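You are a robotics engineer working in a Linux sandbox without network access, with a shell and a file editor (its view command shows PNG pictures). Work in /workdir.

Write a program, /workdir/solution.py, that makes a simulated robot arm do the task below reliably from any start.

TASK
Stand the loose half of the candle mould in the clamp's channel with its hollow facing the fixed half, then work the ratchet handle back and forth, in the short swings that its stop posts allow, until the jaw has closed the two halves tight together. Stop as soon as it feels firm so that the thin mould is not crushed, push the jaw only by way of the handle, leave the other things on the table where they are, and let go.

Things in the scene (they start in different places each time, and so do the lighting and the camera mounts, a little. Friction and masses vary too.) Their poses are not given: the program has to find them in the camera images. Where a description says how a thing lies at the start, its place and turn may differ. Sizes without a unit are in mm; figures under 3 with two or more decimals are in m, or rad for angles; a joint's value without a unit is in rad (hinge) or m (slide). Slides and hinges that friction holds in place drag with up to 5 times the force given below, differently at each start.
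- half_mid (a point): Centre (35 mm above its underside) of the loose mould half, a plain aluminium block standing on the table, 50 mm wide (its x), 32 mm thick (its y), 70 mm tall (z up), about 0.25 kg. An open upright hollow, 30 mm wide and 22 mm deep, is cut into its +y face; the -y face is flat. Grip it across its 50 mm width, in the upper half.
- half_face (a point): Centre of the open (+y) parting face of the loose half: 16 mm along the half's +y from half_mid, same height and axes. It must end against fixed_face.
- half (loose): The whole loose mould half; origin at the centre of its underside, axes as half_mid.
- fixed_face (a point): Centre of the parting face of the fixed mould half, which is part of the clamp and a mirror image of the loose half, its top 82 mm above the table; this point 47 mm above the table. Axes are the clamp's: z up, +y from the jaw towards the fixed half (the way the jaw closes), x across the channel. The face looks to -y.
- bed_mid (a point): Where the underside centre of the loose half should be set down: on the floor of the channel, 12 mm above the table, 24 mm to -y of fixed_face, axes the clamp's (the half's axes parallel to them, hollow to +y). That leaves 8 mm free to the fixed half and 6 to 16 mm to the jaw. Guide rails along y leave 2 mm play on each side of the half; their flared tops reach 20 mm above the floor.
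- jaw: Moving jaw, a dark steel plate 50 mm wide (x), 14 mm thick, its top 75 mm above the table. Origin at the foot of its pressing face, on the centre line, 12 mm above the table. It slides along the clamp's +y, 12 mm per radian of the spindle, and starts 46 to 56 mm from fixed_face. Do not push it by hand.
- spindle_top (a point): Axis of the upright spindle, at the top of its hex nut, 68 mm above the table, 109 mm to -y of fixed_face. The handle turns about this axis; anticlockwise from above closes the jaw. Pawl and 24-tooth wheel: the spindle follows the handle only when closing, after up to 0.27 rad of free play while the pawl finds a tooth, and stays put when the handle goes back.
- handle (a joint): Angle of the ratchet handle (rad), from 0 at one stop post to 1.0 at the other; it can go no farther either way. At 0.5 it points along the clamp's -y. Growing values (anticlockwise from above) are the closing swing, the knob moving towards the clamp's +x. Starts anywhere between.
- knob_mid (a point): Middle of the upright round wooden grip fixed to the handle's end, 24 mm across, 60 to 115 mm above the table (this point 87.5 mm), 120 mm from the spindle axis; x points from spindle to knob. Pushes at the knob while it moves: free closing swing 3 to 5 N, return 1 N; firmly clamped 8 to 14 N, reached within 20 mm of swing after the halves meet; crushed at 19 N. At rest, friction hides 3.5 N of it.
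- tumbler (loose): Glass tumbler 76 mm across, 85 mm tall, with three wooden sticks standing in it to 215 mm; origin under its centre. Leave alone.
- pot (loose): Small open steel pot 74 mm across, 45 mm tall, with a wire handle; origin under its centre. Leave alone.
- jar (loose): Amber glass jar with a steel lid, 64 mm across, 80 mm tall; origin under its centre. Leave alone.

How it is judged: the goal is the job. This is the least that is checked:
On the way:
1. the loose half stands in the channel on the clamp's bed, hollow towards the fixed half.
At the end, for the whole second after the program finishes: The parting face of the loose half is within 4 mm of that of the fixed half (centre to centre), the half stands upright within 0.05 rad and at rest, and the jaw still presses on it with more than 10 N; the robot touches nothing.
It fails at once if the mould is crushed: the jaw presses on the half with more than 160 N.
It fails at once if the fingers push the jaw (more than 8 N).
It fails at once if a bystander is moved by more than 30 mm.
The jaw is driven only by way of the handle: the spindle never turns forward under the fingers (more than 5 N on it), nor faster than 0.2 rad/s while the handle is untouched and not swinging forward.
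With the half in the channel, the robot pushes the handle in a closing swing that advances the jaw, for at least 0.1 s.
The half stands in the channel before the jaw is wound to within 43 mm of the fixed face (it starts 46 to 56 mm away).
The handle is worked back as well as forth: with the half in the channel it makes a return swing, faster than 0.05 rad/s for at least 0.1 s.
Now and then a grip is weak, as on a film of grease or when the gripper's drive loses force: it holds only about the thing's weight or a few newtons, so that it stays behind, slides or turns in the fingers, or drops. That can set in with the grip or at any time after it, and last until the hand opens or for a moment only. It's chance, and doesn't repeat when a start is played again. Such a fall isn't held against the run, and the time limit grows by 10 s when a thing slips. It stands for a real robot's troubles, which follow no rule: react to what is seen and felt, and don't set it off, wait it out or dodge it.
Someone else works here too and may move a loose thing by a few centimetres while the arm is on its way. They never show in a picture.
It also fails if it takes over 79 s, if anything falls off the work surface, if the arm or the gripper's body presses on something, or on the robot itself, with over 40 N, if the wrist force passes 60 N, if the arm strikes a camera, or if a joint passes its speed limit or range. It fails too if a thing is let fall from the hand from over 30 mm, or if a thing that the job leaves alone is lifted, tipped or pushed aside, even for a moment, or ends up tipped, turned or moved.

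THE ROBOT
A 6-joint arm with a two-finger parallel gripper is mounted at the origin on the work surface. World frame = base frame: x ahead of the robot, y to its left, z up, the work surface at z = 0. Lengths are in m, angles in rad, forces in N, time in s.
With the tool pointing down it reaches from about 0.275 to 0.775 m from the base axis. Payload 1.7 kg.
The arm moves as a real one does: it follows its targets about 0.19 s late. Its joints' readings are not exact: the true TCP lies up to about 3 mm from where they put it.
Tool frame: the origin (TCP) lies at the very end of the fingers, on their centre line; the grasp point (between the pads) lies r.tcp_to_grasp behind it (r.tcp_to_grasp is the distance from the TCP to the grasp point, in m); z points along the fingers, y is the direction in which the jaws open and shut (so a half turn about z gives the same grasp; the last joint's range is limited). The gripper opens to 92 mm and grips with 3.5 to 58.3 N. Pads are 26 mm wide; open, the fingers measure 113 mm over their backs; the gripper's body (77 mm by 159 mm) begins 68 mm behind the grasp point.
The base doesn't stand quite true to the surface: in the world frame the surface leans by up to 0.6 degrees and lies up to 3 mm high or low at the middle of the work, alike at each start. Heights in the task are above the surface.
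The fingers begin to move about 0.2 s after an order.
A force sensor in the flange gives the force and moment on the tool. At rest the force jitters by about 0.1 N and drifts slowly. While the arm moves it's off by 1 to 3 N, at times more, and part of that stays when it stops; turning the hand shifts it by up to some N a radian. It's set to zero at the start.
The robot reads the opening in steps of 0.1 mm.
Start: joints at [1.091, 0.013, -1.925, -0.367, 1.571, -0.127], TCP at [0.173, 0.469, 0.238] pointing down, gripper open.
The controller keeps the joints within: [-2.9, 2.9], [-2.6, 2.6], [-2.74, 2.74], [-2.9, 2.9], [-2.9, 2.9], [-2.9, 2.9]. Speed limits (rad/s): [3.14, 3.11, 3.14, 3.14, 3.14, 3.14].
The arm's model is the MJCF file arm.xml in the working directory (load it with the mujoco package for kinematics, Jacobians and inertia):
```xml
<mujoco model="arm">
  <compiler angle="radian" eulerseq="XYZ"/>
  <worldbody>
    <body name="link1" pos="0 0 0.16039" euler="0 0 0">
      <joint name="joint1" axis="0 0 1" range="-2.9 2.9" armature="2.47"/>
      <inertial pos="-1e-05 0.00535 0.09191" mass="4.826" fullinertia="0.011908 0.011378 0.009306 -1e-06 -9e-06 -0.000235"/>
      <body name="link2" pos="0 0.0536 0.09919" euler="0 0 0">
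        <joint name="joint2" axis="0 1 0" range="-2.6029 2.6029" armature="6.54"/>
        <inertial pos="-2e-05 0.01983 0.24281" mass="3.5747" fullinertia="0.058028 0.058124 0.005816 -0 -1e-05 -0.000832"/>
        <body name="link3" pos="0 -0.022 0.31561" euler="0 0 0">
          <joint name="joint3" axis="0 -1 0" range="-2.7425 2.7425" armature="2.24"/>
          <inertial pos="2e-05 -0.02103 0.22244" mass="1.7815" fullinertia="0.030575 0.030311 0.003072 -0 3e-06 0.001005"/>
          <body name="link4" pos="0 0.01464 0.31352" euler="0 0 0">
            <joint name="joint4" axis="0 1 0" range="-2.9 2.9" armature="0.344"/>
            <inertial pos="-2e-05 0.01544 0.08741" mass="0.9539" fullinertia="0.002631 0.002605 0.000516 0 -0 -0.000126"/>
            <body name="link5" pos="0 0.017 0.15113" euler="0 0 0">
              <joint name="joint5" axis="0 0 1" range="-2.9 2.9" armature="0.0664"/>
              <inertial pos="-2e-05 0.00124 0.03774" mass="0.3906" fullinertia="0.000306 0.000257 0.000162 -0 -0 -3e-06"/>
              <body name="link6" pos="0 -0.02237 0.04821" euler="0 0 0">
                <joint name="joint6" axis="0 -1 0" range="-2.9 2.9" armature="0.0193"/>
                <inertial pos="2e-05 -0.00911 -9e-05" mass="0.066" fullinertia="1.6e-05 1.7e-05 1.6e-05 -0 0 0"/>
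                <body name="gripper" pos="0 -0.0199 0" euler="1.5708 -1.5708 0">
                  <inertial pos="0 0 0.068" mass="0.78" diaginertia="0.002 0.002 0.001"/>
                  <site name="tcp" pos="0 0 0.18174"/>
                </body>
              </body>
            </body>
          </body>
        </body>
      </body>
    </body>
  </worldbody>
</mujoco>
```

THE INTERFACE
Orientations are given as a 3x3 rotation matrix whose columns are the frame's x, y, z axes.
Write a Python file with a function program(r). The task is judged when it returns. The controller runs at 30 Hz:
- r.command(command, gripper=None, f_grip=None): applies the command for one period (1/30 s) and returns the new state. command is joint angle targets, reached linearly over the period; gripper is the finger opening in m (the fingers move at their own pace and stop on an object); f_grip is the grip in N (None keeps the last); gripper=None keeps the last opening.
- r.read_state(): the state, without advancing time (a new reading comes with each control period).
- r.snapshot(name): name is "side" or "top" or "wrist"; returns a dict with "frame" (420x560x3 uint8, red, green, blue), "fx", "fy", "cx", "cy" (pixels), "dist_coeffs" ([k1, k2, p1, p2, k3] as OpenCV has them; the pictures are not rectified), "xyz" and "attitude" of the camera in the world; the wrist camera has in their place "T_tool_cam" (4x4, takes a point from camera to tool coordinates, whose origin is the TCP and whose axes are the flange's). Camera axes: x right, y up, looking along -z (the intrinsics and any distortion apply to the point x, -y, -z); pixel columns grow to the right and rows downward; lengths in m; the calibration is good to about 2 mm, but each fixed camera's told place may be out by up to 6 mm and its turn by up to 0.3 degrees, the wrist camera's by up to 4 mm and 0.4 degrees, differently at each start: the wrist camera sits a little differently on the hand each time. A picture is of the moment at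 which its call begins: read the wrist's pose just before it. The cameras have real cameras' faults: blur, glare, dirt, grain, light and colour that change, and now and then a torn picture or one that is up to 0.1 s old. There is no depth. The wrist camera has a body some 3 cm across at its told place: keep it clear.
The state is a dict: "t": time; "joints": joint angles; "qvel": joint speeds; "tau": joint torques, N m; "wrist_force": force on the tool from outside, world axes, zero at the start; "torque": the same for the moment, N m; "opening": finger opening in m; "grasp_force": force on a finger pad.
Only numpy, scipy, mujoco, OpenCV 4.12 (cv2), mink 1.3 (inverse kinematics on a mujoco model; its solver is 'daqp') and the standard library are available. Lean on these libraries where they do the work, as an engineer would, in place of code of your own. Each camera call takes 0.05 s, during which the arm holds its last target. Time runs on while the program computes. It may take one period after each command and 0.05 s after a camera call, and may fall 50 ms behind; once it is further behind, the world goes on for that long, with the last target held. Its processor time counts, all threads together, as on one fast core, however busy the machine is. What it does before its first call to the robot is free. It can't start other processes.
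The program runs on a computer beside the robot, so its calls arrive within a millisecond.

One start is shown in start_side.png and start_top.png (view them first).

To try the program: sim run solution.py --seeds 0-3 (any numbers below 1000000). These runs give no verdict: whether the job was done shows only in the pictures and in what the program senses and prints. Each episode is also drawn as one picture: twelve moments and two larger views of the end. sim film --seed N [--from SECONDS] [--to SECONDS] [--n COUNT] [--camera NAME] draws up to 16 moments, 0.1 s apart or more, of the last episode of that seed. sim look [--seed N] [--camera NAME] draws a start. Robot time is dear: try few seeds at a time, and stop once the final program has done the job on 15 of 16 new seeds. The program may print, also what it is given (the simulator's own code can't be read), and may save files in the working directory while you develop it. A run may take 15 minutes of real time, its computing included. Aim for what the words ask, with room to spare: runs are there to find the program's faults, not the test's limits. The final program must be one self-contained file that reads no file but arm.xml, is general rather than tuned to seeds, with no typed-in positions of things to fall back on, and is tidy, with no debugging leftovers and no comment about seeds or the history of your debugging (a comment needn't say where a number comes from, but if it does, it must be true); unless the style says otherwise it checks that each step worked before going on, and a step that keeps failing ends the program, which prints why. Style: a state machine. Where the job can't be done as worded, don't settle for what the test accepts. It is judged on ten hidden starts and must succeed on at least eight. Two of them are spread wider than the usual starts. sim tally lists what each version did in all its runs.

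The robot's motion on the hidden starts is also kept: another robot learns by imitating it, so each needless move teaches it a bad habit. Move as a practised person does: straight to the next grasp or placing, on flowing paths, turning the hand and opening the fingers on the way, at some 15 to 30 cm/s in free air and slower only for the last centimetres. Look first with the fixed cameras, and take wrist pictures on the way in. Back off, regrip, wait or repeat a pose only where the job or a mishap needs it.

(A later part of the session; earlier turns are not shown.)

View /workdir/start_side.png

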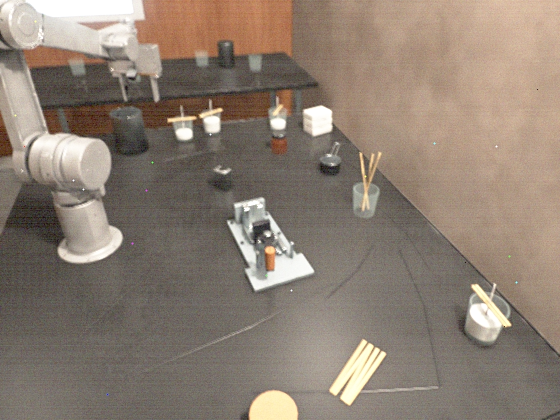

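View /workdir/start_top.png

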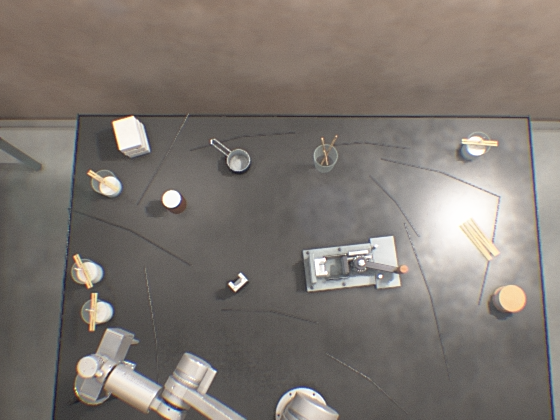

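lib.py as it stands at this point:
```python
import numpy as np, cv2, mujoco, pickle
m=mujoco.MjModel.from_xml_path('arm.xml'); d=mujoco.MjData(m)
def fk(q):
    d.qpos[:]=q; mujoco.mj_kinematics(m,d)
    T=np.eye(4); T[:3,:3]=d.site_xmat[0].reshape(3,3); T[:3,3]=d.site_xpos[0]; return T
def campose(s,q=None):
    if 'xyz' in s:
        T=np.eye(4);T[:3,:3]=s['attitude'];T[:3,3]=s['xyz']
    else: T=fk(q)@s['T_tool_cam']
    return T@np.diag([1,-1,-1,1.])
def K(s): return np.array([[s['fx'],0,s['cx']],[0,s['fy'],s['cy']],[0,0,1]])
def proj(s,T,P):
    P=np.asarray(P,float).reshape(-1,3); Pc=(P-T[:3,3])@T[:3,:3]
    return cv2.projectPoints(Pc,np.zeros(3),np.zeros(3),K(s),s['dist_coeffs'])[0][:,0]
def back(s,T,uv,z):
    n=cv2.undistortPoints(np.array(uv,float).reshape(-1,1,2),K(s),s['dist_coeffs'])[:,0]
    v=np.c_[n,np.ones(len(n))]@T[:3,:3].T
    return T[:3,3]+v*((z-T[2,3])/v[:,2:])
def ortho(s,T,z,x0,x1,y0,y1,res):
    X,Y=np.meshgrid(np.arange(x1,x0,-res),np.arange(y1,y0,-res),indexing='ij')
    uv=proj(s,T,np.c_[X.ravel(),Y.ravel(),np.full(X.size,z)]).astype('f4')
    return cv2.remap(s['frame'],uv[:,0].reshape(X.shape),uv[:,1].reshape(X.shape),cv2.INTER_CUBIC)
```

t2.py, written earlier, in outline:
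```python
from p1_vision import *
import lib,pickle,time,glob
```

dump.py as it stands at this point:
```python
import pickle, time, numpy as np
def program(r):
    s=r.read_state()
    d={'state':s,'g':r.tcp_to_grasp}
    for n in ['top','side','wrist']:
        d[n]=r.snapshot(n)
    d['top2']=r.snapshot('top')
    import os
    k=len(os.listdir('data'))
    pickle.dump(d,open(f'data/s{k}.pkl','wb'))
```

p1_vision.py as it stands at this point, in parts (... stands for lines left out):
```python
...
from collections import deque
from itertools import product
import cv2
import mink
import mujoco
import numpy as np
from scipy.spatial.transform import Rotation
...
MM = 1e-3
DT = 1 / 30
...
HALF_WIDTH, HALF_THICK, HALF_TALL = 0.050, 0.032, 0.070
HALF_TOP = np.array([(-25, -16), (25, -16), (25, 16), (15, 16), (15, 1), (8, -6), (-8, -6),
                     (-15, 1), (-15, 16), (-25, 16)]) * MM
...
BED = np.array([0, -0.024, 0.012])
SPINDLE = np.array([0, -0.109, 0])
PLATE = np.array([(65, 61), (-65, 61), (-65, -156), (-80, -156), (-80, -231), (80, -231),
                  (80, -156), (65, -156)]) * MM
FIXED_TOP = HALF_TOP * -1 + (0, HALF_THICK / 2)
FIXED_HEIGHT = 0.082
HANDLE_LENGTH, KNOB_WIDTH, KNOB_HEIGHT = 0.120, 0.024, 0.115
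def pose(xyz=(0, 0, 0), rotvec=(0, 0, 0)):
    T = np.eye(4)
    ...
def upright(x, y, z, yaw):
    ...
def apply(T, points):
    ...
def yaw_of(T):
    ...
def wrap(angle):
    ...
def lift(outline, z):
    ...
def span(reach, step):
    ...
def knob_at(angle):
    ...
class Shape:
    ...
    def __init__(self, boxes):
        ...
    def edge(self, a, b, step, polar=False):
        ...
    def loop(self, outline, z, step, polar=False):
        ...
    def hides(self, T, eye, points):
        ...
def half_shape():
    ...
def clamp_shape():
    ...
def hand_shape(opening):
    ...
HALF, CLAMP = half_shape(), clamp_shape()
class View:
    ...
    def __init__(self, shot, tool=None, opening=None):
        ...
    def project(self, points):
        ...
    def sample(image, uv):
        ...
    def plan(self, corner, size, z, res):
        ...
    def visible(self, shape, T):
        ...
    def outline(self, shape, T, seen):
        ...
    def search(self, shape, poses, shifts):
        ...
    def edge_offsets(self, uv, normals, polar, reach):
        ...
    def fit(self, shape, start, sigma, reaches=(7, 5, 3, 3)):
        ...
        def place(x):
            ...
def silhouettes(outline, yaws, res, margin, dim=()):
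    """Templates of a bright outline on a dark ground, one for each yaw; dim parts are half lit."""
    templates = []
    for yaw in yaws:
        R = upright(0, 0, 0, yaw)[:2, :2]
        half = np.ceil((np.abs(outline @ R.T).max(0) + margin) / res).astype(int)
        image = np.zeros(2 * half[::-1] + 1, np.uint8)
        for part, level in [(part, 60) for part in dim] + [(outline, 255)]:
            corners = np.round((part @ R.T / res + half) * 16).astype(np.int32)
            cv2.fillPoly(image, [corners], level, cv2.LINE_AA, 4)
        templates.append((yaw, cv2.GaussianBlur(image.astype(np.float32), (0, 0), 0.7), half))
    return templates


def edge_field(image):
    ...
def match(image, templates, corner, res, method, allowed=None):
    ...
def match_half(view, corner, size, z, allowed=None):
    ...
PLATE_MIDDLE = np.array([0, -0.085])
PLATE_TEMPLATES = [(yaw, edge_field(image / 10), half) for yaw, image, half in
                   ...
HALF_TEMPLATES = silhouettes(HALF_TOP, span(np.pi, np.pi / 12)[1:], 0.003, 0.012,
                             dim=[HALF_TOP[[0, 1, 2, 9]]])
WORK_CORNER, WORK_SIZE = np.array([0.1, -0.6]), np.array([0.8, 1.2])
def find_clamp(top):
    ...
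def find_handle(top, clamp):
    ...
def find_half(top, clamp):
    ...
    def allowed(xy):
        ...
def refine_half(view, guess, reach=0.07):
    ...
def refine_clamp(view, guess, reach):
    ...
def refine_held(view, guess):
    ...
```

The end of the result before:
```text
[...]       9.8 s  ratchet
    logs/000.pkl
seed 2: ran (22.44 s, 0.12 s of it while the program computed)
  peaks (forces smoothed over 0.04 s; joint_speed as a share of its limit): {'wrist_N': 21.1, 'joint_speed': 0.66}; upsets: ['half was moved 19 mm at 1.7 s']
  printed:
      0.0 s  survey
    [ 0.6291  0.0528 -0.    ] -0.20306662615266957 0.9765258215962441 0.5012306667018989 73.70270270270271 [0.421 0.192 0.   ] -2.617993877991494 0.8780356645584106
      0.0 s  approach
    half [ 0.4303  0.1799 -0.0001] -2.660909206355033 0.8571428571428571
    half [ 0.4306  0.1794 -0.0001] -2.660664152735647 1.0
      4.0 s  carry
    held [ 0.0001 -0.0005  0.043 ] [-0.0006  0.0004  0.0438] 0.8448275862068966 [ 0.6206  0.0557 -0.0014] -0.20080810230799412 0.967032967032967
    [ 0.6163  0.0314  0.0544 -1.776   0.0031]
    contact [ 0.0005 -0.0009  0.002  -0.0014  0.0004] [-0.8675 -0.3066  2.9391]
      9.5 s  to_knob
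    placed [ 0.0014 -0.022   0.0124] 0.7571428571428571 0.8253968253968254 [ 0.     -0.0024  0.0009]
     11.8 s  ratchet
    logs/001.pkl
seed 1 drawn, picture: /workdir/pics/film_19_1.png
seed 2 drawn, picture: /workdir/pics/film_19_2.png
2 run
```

```bash
cd /workdir; cat > plot.py <<'E'
from p1_vision import *
import lib,pickle,sys
def panel(x,ys,title,W=900,H=260,lim=None):
    im=np.full((H,W,3),255,np.uint8);ys=np.atleast_2d(ys);lo,hi=lim or (ys.min(),ys.max()+1e-6)
    f=lambda a,b:np.c_[40+(a-x.min())/(np.ptp(x)+1e-9)*(W-50),H-15-(b-lo)/(hi-lo)*(H-30)].astype(np.int32)
    st=10**np.floor(np.log10((hi-lo)/3));st*=2 if (hi-lo)/st>14 else 1
    for g in np.arange(np.ceil(lo/st)*st,hi,st):
        y=int(f(x[:1],np.array([g]))[0,1]);cv2.line(im,(40,y),(W,y),(225,)*3);cv2.putText(im,f'{g:.3g}',(0,y+4),0,.35,(0,0,0))
    for g in np.arange(np.ceil(x.min()),x.max()):
        u=int(f(np.array([g]),np.array([lo]))[0,0]);cv2.line(im,(u,0),(u,H-12),(225,)*3);cv2.putText(im,f'{g:.0f}',(u,H-2),0,.35,(0,0,0))
    for y,c in zip(ys,[(0,0,220),(0,150,0),(220,0,0),(0,0,0),(200,0,200)]):cv2.polylines(im,[f(x,y)],False,c,1,cv2.LINE_AA)
    cv2.putText(im,title,(50,12),0,.45,(0,0,0));return im
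def plot(n):
    log,shots,note=pickle.load(open(f'logs/{n:03d}.pkl','rb'))
    g=lambda k:np.array([s[k] for _,_,s in log]);t=g('t');F=g('wrist_force');M=g('torque')
    P=np.array([lib.fk(q)[:3,3] for q in g('joints')]);Pc=np.array([lib.fk(q)[:3,3] for q,_,_ in log])
    v=np.r_[0,np.linalg.norm(np.diff(P,axis=0),axis=1)/np.diff(t)]
    out=[panel(t,[v,P[:,2]],f'{n} speed z'),panel(t,np.r_[F.T,[g('grasp_force')]],'Fxyz grasp')]
    if note:
        C,tare,t0=note;k=t>t0-1;r=(P-apply(C,SPINDLE))@C[:3,:3];rc=(Pc-apply(C,SPINDLE))@C[:3,:3];a=np.arctan2(r[:,0],-r[:,1])+.5;ac=np.arctan2(rc[:,0],-rc[:,1])+.5
        f=(F-tare)@C[:3,:3];ft=-(f[:,0]*np.cos(a-.5)+f[:,1]*np.sin(a-.5));fr=f[:,0]*np.sin(a-.5)-f[:,1]*np.cos(a-.5)
        mz=-(M[:,2]-M[k,2][0])/.12
        out+=[panel(t[k],[ft[k],fr[k],f[k,2],mz[k],(ft+mz)[k]],'tang rad z Mz sum',H=420),panel(t[k],[a[k],ac[k],g('opening')[k]*10],'angle, cmd, opening',lim=(0,1))]
    else: out+=[np.zeros((680,900,3),np.uint8)]
    return np.vstack(out)
if __name__=='__main__': cv2.imwrite('m.png',np.hstack([plot(int(a)) for a in sys.argv[1:]]))
E
python plot.py 0 1
```

View /workdir/m.png

View /workdir/pics/film_19_1.png

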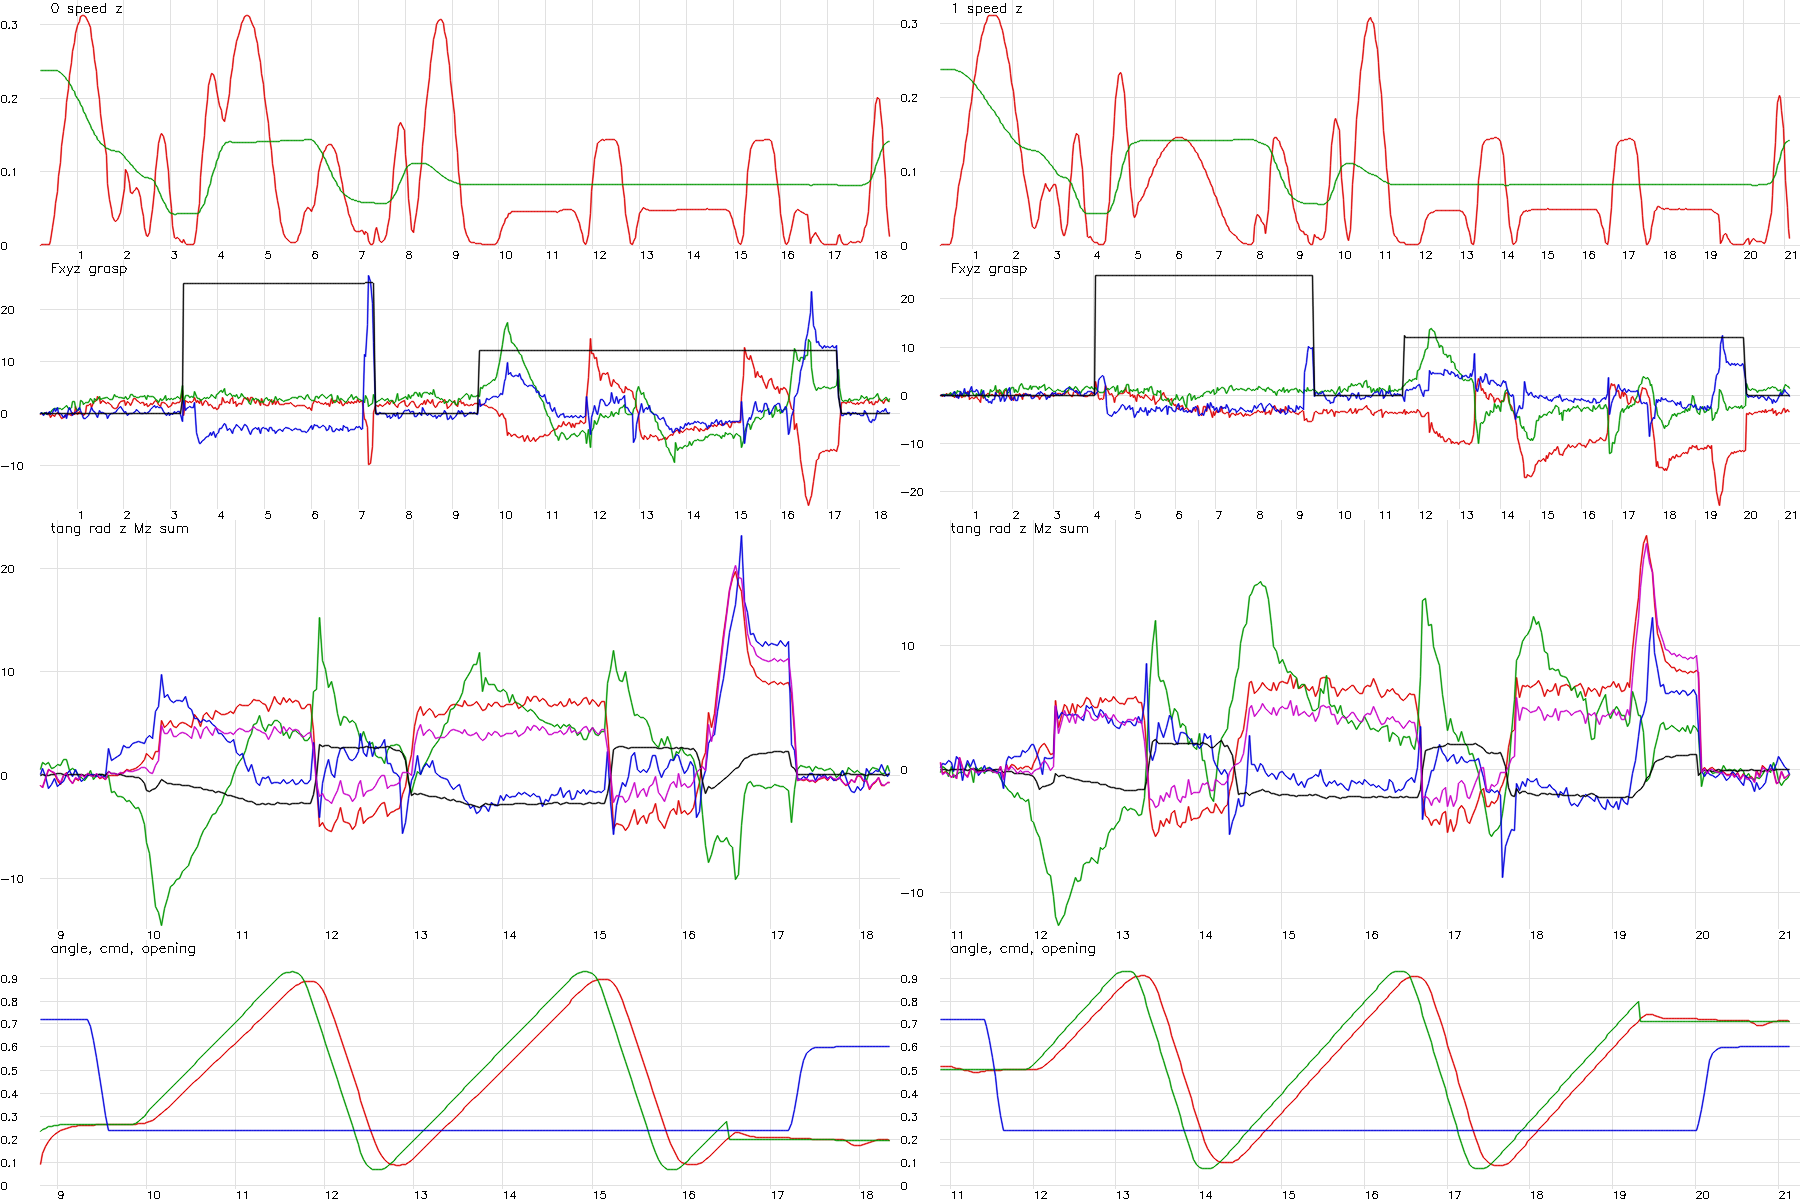

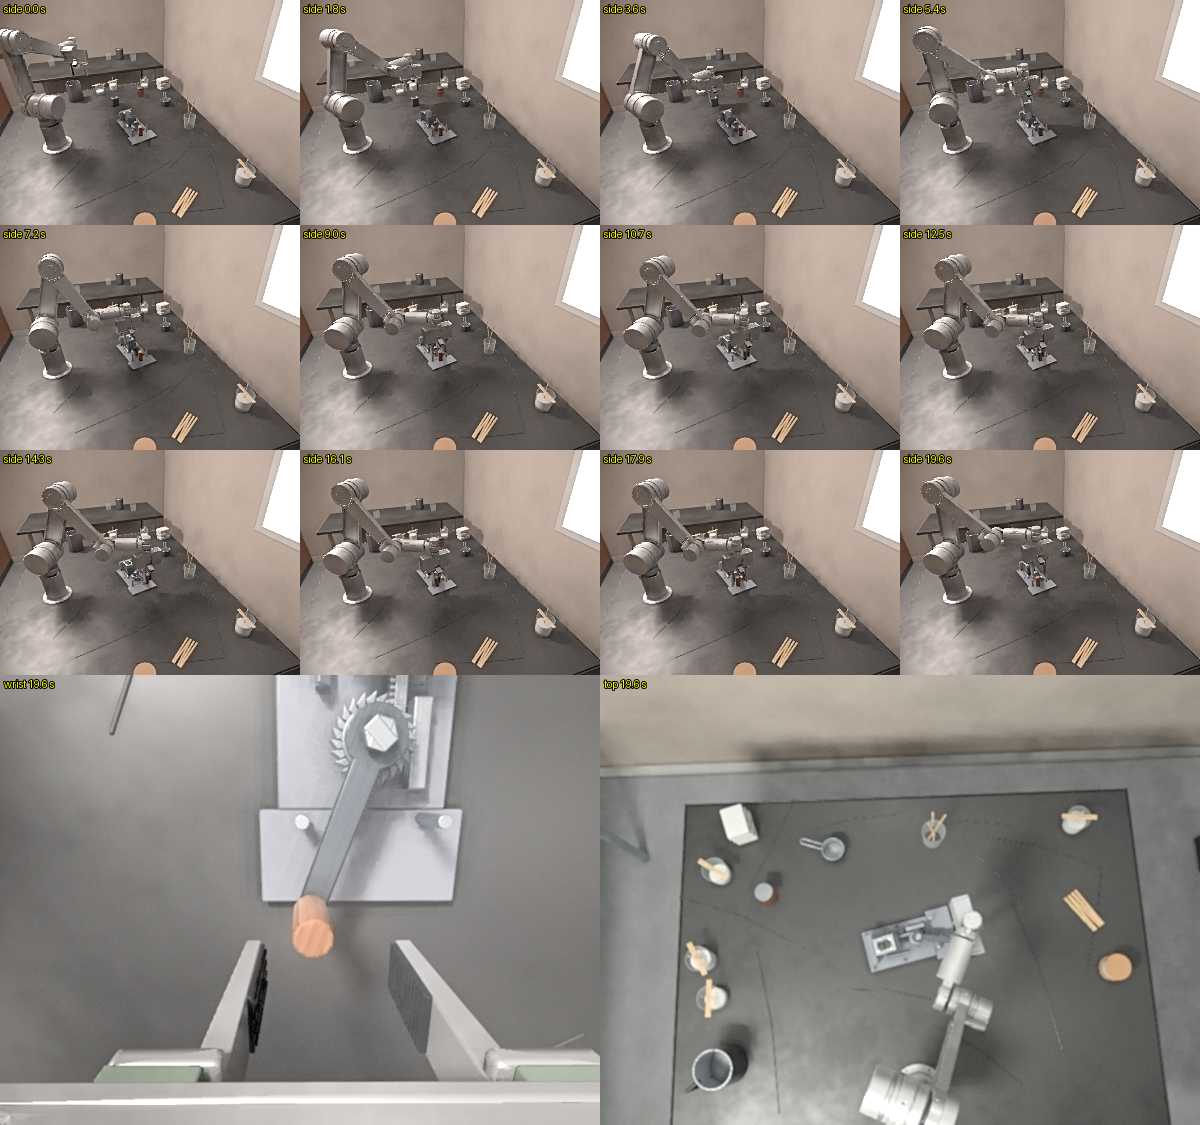

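```bash
cd /workdir; cat > t4.py <<'E'
from t2 import *
ims=[]
for n in (0,1):
    log,shots,note=pickle.load(open(f'logs/{n:03d}.pkl','rb'))
    C=note[0];row=[]
    for k in (3,4):
        _,st,sh=shots[k];v=View(sh,lib.fk(st['joints']),st['opening'])
        if k==3: 
            g=C@pose(BED+(0,0,.088));g[:2,3]=v.tool[:2,3];H,s=refine_held(v,g)
        else: H,s=refine_half(v,C@pose(BED),.01)
        v.blockers.append((HALF,H));C2,s2=refine_clamp(v,C,.01);im=draw(v,CLAMP,C2,k=2);v.blockers.pop();draw(v,HALF,H,im,2,(0,0,255));row.append(im[:720,200:1000])
        X=np.linalg.inv(C2)@H;print(X[:3,3].round(4),Rotation.from_matrix(X[:3,:3]).as_rotvec().round(3),Rotation.from_matrix(C2[:3,:3]).as_euler('xyz').round(4),s,s2)
    ims.append(np.hstack(row))
cv2.imwrite('m.png',np.vstack(ims))
o=[]
for k in (14,15):
    top=View(pickle.load(open(f'data/s{k}.pkl','rb'))['top'])
    plan = cv2.GaussianBlur(top.plan(WORK_CORNER, WORK_SIZE, BED[2], 0.004), (0, 0), 1)[::2, ::2]
    print(np.round(match(edge_field(plan), PLATE_TEMPLATES, WORK_CORNER, 0.008, cv2.TM_CCORR)[:8],2))
    o.append(cv2.resize(plan,None,fx=5,fy=5,interpolation=0))
cv2.imwrite('m2.png',np.hstack(o).astype('u1'))
E
python t4.py
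```

View /workdir/m.png

View /workdir/m2.png

```text
[-0.002  -0.0161  0.0932] [-0.034 -0.002 -0.001] [-0.003   0.007   0.2339] 0.7142857142857143 0.9777777777777777
[ 0.002  -0.0254  0.0115] [ 0.005 -0.008  0.007] [-0.0054  0.0089  0.2326] 0.7285714285714285 0.953125
[ 0.0073 -0.0251  0.1009] [-0.001 -0.004  0.007] [-0.0039  0.0016 -0.2006] 0.8235294117647058 0.978021978021978
[ 0.0014 -0.022   0.0124] [ 0.002 -0.003 -0.006] [-0.0019  0.0029 -0.2008] 0.7571428571428571 0.824
[[ 1.1857e+02  7.6000e-01 -3.4000e-01 -9.0000e-02]
 [ 1.1627e+02  7.6000e-01 -2.6000e-01 -3.0500e+00]
 [ 1.1344e+02  7.6000e-01 -3.3000e-01  3.1400e+00]
 [ 1.0935e+02  7.6000e-01 -2.6000e-01 -2.9700e+00]
 [ 1.0902e+02  7.5000e-01 -3.4000e-01  3.0500e+00]
 [ 1.0778e+02  7.6000e-01 -2.7000e-01  9.0000e-02]
 [ 1.0573e+02  7.6000e-01 -3.5000e-01  0.0000e+00]
 [ 1.0496e+02  7.5000e-01 -3.4000e-01 -1.7000e-01]]
[[91.58  0.72 -0.42 -1.57]
 [87.08  0.7  -0.44  1.83]
 [87.06  0.72 -0.42 -1.48]
 [85.99  0.72 -0.42  1.57]
 [83.49  0.72 -0.43 -1.4 ]
 [82.1   0.71 -0.43  1.92]
 [80.98  0.73 -0.4  -0.26]
 [80.43  0.72 -0.44  1.75]]
```

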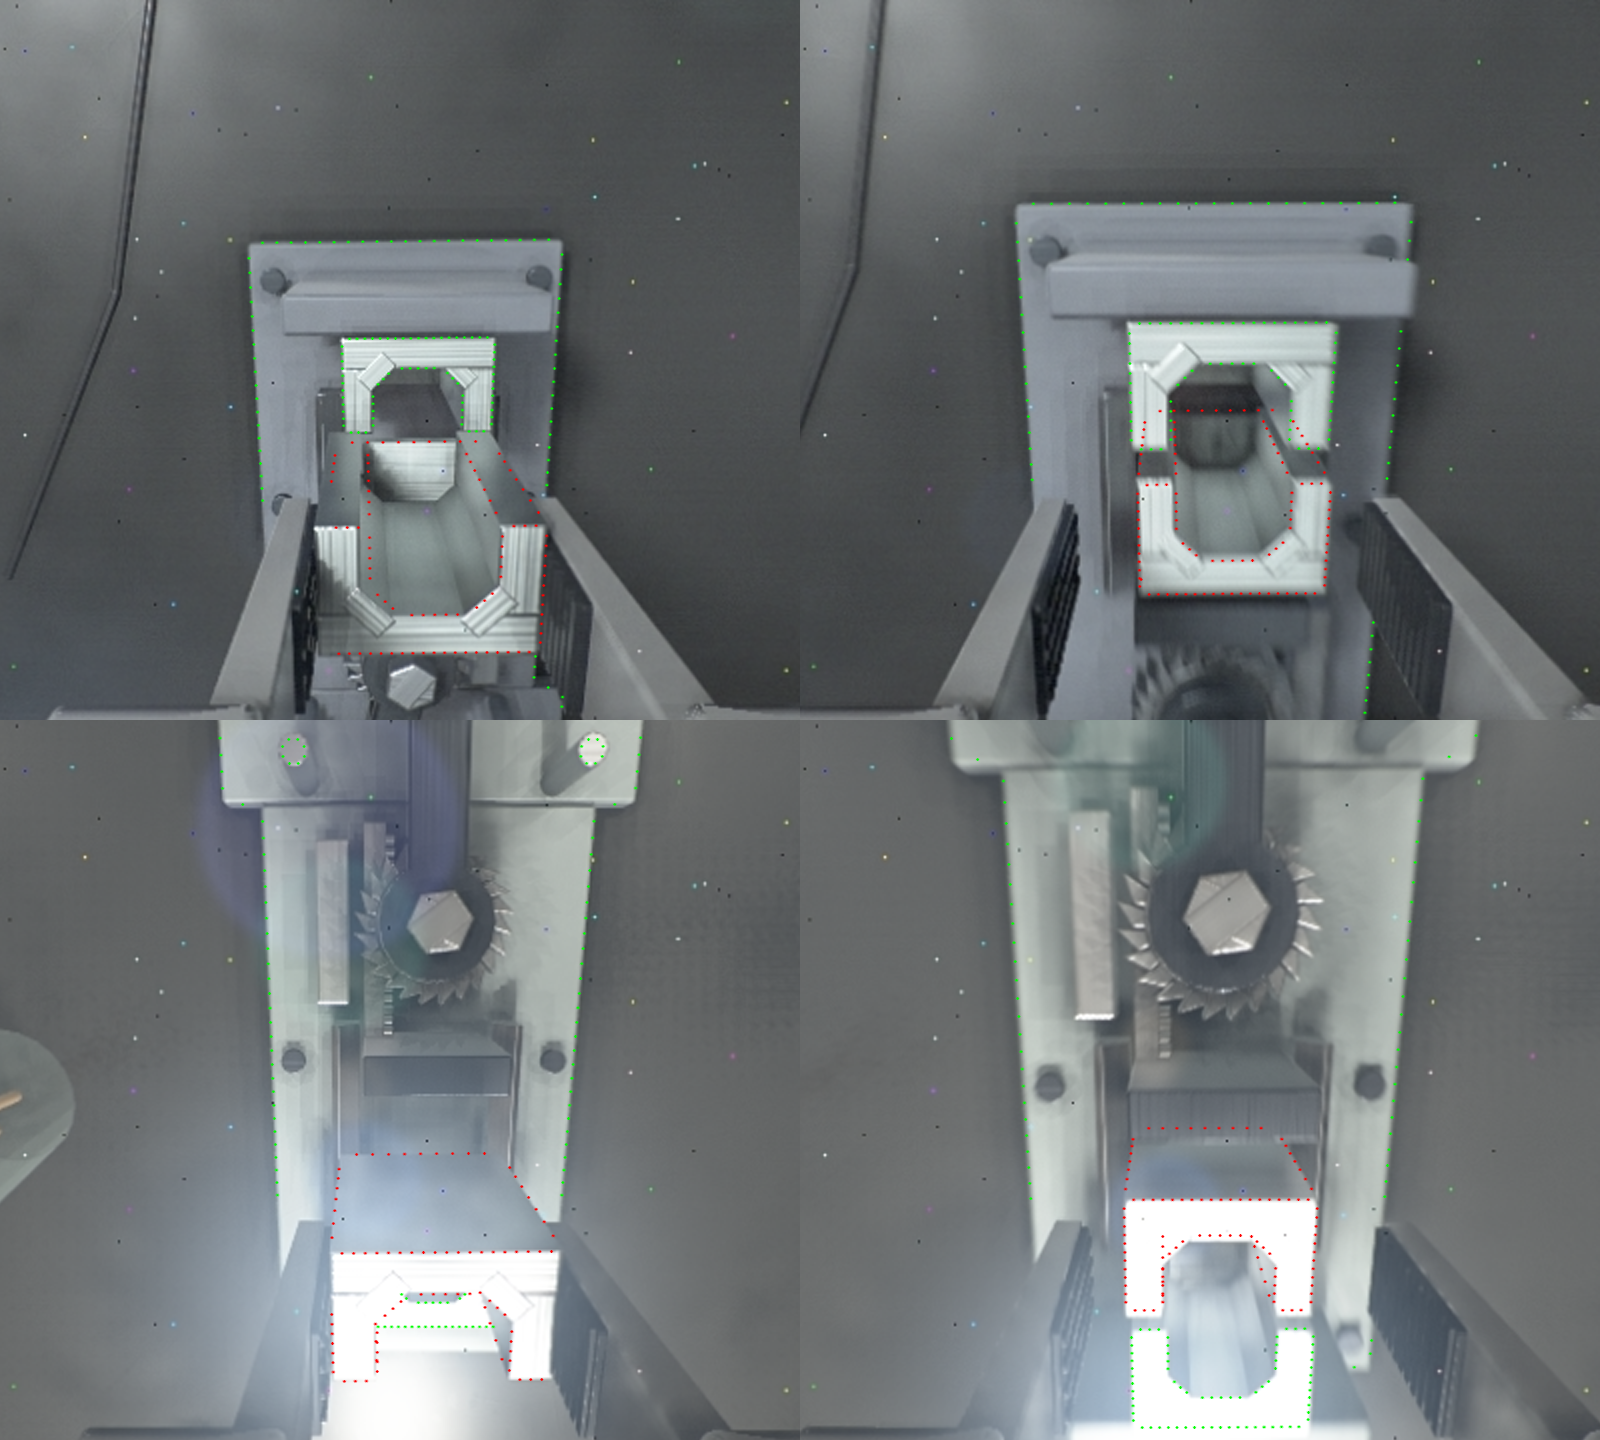

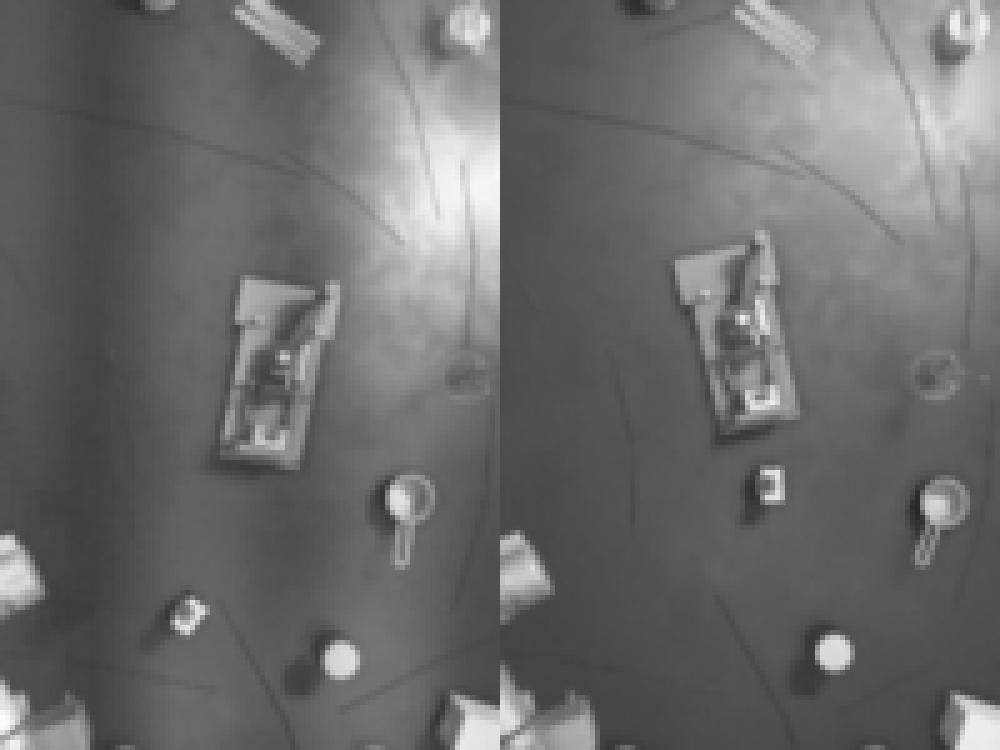

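```bash
cd /workdir; cat > t5.py <<'E'
from p1_vision import *
import pickle,time
V=[View(pickle.load(open(f'data/s{k}.pkl','rb'))['top']) for k in range(16)]
tr=[]
for k,v in enumerate(V):
    tr.append({14:(.545,-.005),15:(.48,-.07)}.get(k) or apply(find_clamp(v)[0],(*PLATE_MIDDLE,0))[:2])
yaws=span(np.pi, np.pi / 36)[1:]
sil=silhouettes(PLATE - PLATE_MIDDLE,yaws, 0.008, 0.016)
def sob(im): return cv2.merge([cv2.Sobel(im,-1,1,0,ksize=1),cv2.Sobel(im,-1,0,1,ksize=1)])
def A(v):
    p=v.plan(WORK_CORNER, WORK_SIZE, BED[2], 0.004);p=cv2.GaussianBlur(p,(0,0),.8)-cv2.GaussianBlur(p,(0,0),5);return cv2.GaussianBlur(edge_field(p),(0,0),.8)[::2,::2].copy()
def B(v):
    p=v.plan(WORK_CORNER, WORK_SIZE, BED[2], 0.004);p=cv2.GaussianBlur(p,(0,0),1)-cv2.GaussianBlur(p,(0,0),6);return edge_field(p[::2,::2].copy())
def C(v):
    p=v.plan(WORK_CORNER, WORK_SIZE, BED[2], 0.004);p=cv2.GaussianBlur(p,(0,0),.8)-cv2.GaussianBlur(p,(0,0),3);return cv2.GaussianBlur(edge_field(2*p),(0,0),.8)[::2,::2].copy()
for name,f,T in [('A',A,[(y,sob(i)/255,h) for y,i,h in sil]),('B',B,[(y,sob(i)/255,h) for y,i,h in sil]),('C',C,[(y,sob(i)/255,h) for y,i,h in sil])]:
    o=[]
    for v,c in zip(V,tr):
        im=f(v);a=match(im,T[::1],WORK_CORNER,.008,cv2.TM_CCORR,lambda xy:np.linalg.norm(xy-c,axis=-1)<.06)[0][0];b=match(im,T,WORK_CORNER,.008,cv2.TM_CCORR,lambda xy:np.linalg.norm(xy-c,axis=-1)>.06)[0][0];o.append(a/b)
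    print(name,np.round(o,2))
# half margins
o=[]
for v,c in zip(V,tr):
    f=lambda xy:(np.linalg.norm(xy,axis=-1)>.25)&(np.linalg.norm(xy,axis=-1)<.78)&(np.linalg.norm(xy-c,axis=-1)>.14)
    a=match_half(v,WORK_CORNER,WORK_SIZE,0,f);b=match_half(v,WORK_CORNER,WORK_SIZE,0,lambda xy:f(xy)&(np.linalg.norm(xy-a[1:3],axis=-1)>.04));print(np.round(a,2),np.round(b,2))
E
OMP_NUM_THREADS=1 python t5.py
```

```text
A [0.45 0.54 0.88 0.5  0.5  0.73 0.92 0.59 0.44 0.5  0.52 0.7  0.49 0.86
 0.48 0.5 ]
B [1.2  1.49 1.8  1.24 1.2  1.63 1.57 1.46 1.08 1.32 1.45 1.45 1.2  1.7
 1.21 0.92]
C [0.44 0.45 0.62 0.39 0.67 0.35 0.48 0.58 0.43 0.5  0.58 0.58 0.36 0.42
 0.46 0.59]
[0.87 0.39 0.38 0.26] [ 0.75  0.62  0.47 -0.79]
[0.89 0.58 0.34 1.57] [ 0.58  0.5  -0.56  0.52]
[ 0.88  0.34  0.3  -1.05] [0.62 0.22 0.55 1.31]
[0.88 0.54 0.34 2.62] [ 0.73  0.65  0.43 -0.79]
[ 0.89  0.47  0.18 -0.52] [0.75 0.23 0.55 1.31]
[ 0.88  0.42  0.19 -2.62] [ 0.61  0.23  0.55 -1.83]
[ 0.91  0.53  0.29 -1.31] [0.77 0.21 0.55 1.31]
[0.89 0.5  0.3  0.52] [0.64 0.23 0.55 1.31]
[ 0.9   0.51  0.27 -0.52] [ 0.76  0.61  0.41 -2.36]
[ 0.8   0.54  0.41 -1.83] [ 0.7   0.6   0.49 -0.79]
[0.89 0.52 0.19 1.57] [ 0.62  0.74  0.18 -2.62]
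[ 0.84  0.52  0.39 -2.88] [0.74 0.66 0.42 0.79]
[0.9  0.42 0.31 0.52] [ 0.75  0.61  0.48 -2.36]
[ 0.89  0.57  0.22 -2.88] [ 0.74  0.63  0.39 -2.36]
[0.89 0.39 0.37 2.36] [0.74 0.63 0.44 1.83]
[0.91 0.52 0.17 1.57] [ 0.76  0.62  0.43 -0.79]
```

```bash
cd /workdir; python - <<'E'
s=open('p1_vision.py').read()
a=s.index('        image = np.zeros(2 * half');b=s.index('    return templates')
s=s[:a]+'''        size = 2 * half + 1
        image = np.zeros(8 * size[::-1], np.uint8)  # drawn eight times finer, then averaged
        for part, level in [(part, 60) for part in dim] + [(outline, 255)]:
            corners = np.round(8 * (part @ R.T / res + half) + 3.5).astype(np.int32)
            cv2.fillPoly(image, [corners], level)
        image = cv2.resize(image, tuple(size), interpolation=cv2.INTER_AREA).astype(np.float32)
        templates.append((yaw, cv2.GaussianBlur(image, (0, 0), 0.6), half))
'''+s[b:]
open('p1_vision.py','w').write(s)
E
OMP_NUM_THREADS=1 python t5.py
```

```text
A [1.57 1.72 1.77 1.74 1.38 1.69 1.66 1.68 1.12 1.61 1.92 1.68 1.34 1.97
 1.49 1.45]
B [1.75 1.74 2.18 1.91 1.65 1.93 1.75 1.77 1.56 1.82 2.12 1.66 1.41 1.88
 1.76 1.5 ]
C [0.97 1.25 0.99 1.08 0.81 1.18 1.32 1.   0.69 0.88 1.04 1.3  1.03 1.38
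 0.86 1.12]
[0.88 0.39 0.38 0.26] [ 0.71  0.62  0.47 -0.79]
[0.89 0.58 0.34 1.57] [0.52 0.19 0.49 1.57]
[ 0.9   0.34  0.3  -1.05] [0.58 0.23 0.55 1.31]
[0.87 0.54 0.34 2.62] [ 0.68  0.65  0.43 -0.79]
[ 0.94  0.47  0.18 -0.52] [0.73 0.23 0.55 1.31]
[ 0.92  0.42  0.19 -2.62] [ 0.56  0.24  0.55 -1.83]
[ 0.91  0.53  0.29 -1.31] [0.74 0.21 0.55 1.31]
[0.93 0.5  0.3  0.52] [ 0.63  0.74  0.16 -1.31]
[ 0.93  0.51  0.27 -0.52] [ 0.71  0.61  0.41 -2.36]
[ 0.8   0.54  0.41 -1.83] [0.64 0.6  0.49 2.36]
[0.86 0.52 0.19 1.57] [ 0.59  0.74  0.18 -2.62]
[ 0.81  0.52  0.39 -2.88] [0.69 0.66 0.42 2.36]
[0.91 0.42 0.31 0.52] [ 0.7   0.61  0.48 -2.36]
[ 0.91  0.57  0.22 -2.88] [ 0.7   0.63  0.39 -2.36]
[0.9  0.39 0.37 2.36] [0.69 0.63 0.44 2.36]
[0.94 0.52 0.17 1.57] [ 0.71  0.62  0.43 -0.79]
```

```bash
cd /workdir; cat > t6.py <<'E'
from p1_vision import *
import lib,pickle,sys
def tab(n,before=14,after=8):
    log,shots,note=pickle.load(open(f'logs/{n:03d}.pkl','rb'))
    g=lambda k:np.array([s[k] for _,_,s in log]);t=g('t');F=g('wrist_force');M=g('torque')
    P=np.array([lib.fk(q)[:3,3] for q in g('joints')]);Pc=np.array([lib.fk(q)[:3,3] for q,_,_ in log])
    C,tare,t0=note;k=t>t0-1;r=(P-apply(C,SPINDLE))@C[:3,:3];rc=(Pc-apply(C,SPINDLE))@C[:3,:3];a=np.arctan2(r[:,0],-r[:,1])+.5;ac=np.arctan2(rc[:,0],-rc[:,1])+.5
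    f=(F-tare)@C[:3,:3];ft=-(f[:,0]*np.cos(a-.5)+f[:,1]*np.sin(a-.5))-(M[:,2]-M[k,2][0])/.12
    i=np.argmax(ft*k)
    for j in range(i-before,i+after): print(f'{t[j]:.2f} cmd {ac[j]*120:.1f} act {a[j]*120:.1f} F {ft[j]:.1f}')
for n in sys.argv[1:]: tab(int(n));print()
E
python t6.py 0 1
```

```text
16.14 cmd 15.7 act 10.6 F -0.6
16.18 cmd 17.3 act 10.7 F 0.3
16.21 cmd 18.9 act 11.1 F 0.5
16.24 cmd 20.5 act 11.9 F 0.8
16.27 cmd 22.1 act 13.1 F 0.5
16.31 cmd 23.7 act 14.5 F 4.9
16.34 cmd 25.3 act 16.0 F 3.3
16.38 cmd 26.9 act 17.6 F 4.8
16.41 cmd 28.5 act 19.1 F 7.8
16.44 cmd 30.1 act 20.6 F 10.4
16.48 cmd 31.7 act 22.1 F 13.1
16.51 cmd 33.3 act 23.5 F 15.4
16.54 cmd 23.5 act 24.9 F 17.9
16.57 cmd 23.5 act 26.3 F 19.3
16.61 cmd 23.5 act 27.2 F 20.3
16.64 cmd 23.5 act 27.3 F 19.1
16.68 cmd 23.5 act 27.0 F 19.0
16.71 cmd 23.5 act 26.5 F 16.5
16.74 cmd 23.5 act 26.0 F 13.7
16.77 cmd 23.5 act 25.5 F 12.6
16.81 cmd 23.5 act 25.2 F 12.3
16.84 cmd 23.5 act 24.9 F 11.5

18.94 cmd 78.3 act 68.5 F 4.5
18.98 cmd 79.9 act 70.0 F 4.5
19.01 cmd 81.5 act 71.6 F 4.8
19.04 cmd 83.1 act 73.2 F 4.4
19.07 cmd 84.7 act 74.7 F 4.7
19.11 cmd 86.3 act 76.3 F 4.0
19.14 cmd 87.9 act 77.9 F 4.1
19.18 cmd 89.5 act 79.4 F 4.8
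19.21 cmd 91.1 act 81.0 F 4.4
19.24 cmd 92.7 act 82.5 F 7.4
19.27 cmd 94.3 act 83.9 F 10.0
19.31 cmd 95.9 act 85.3 F 12.2
19.34 cmd 85.3 act 86.7 F 14.8
19.38 cmd 85.3 act 88.0 F 17.0
19.41 cmd 85.3 act 89.0 F 18.3
19.44 cmd 85.3 act 89.0 F 16.7
19.48 cmd 85.3 act 88.7 F 16.0
19.51 cmd 85.3 act 88.3 F 14.1
19.54 cmd 85.3 act 87.8 F 11.7
19.57 cmd 85.3 act 87.4 F 11.0
19.61 cmd 85.3 act 87.0 F 10.3
19.64 cmd 85.3 act 86.8 F 9.7
```

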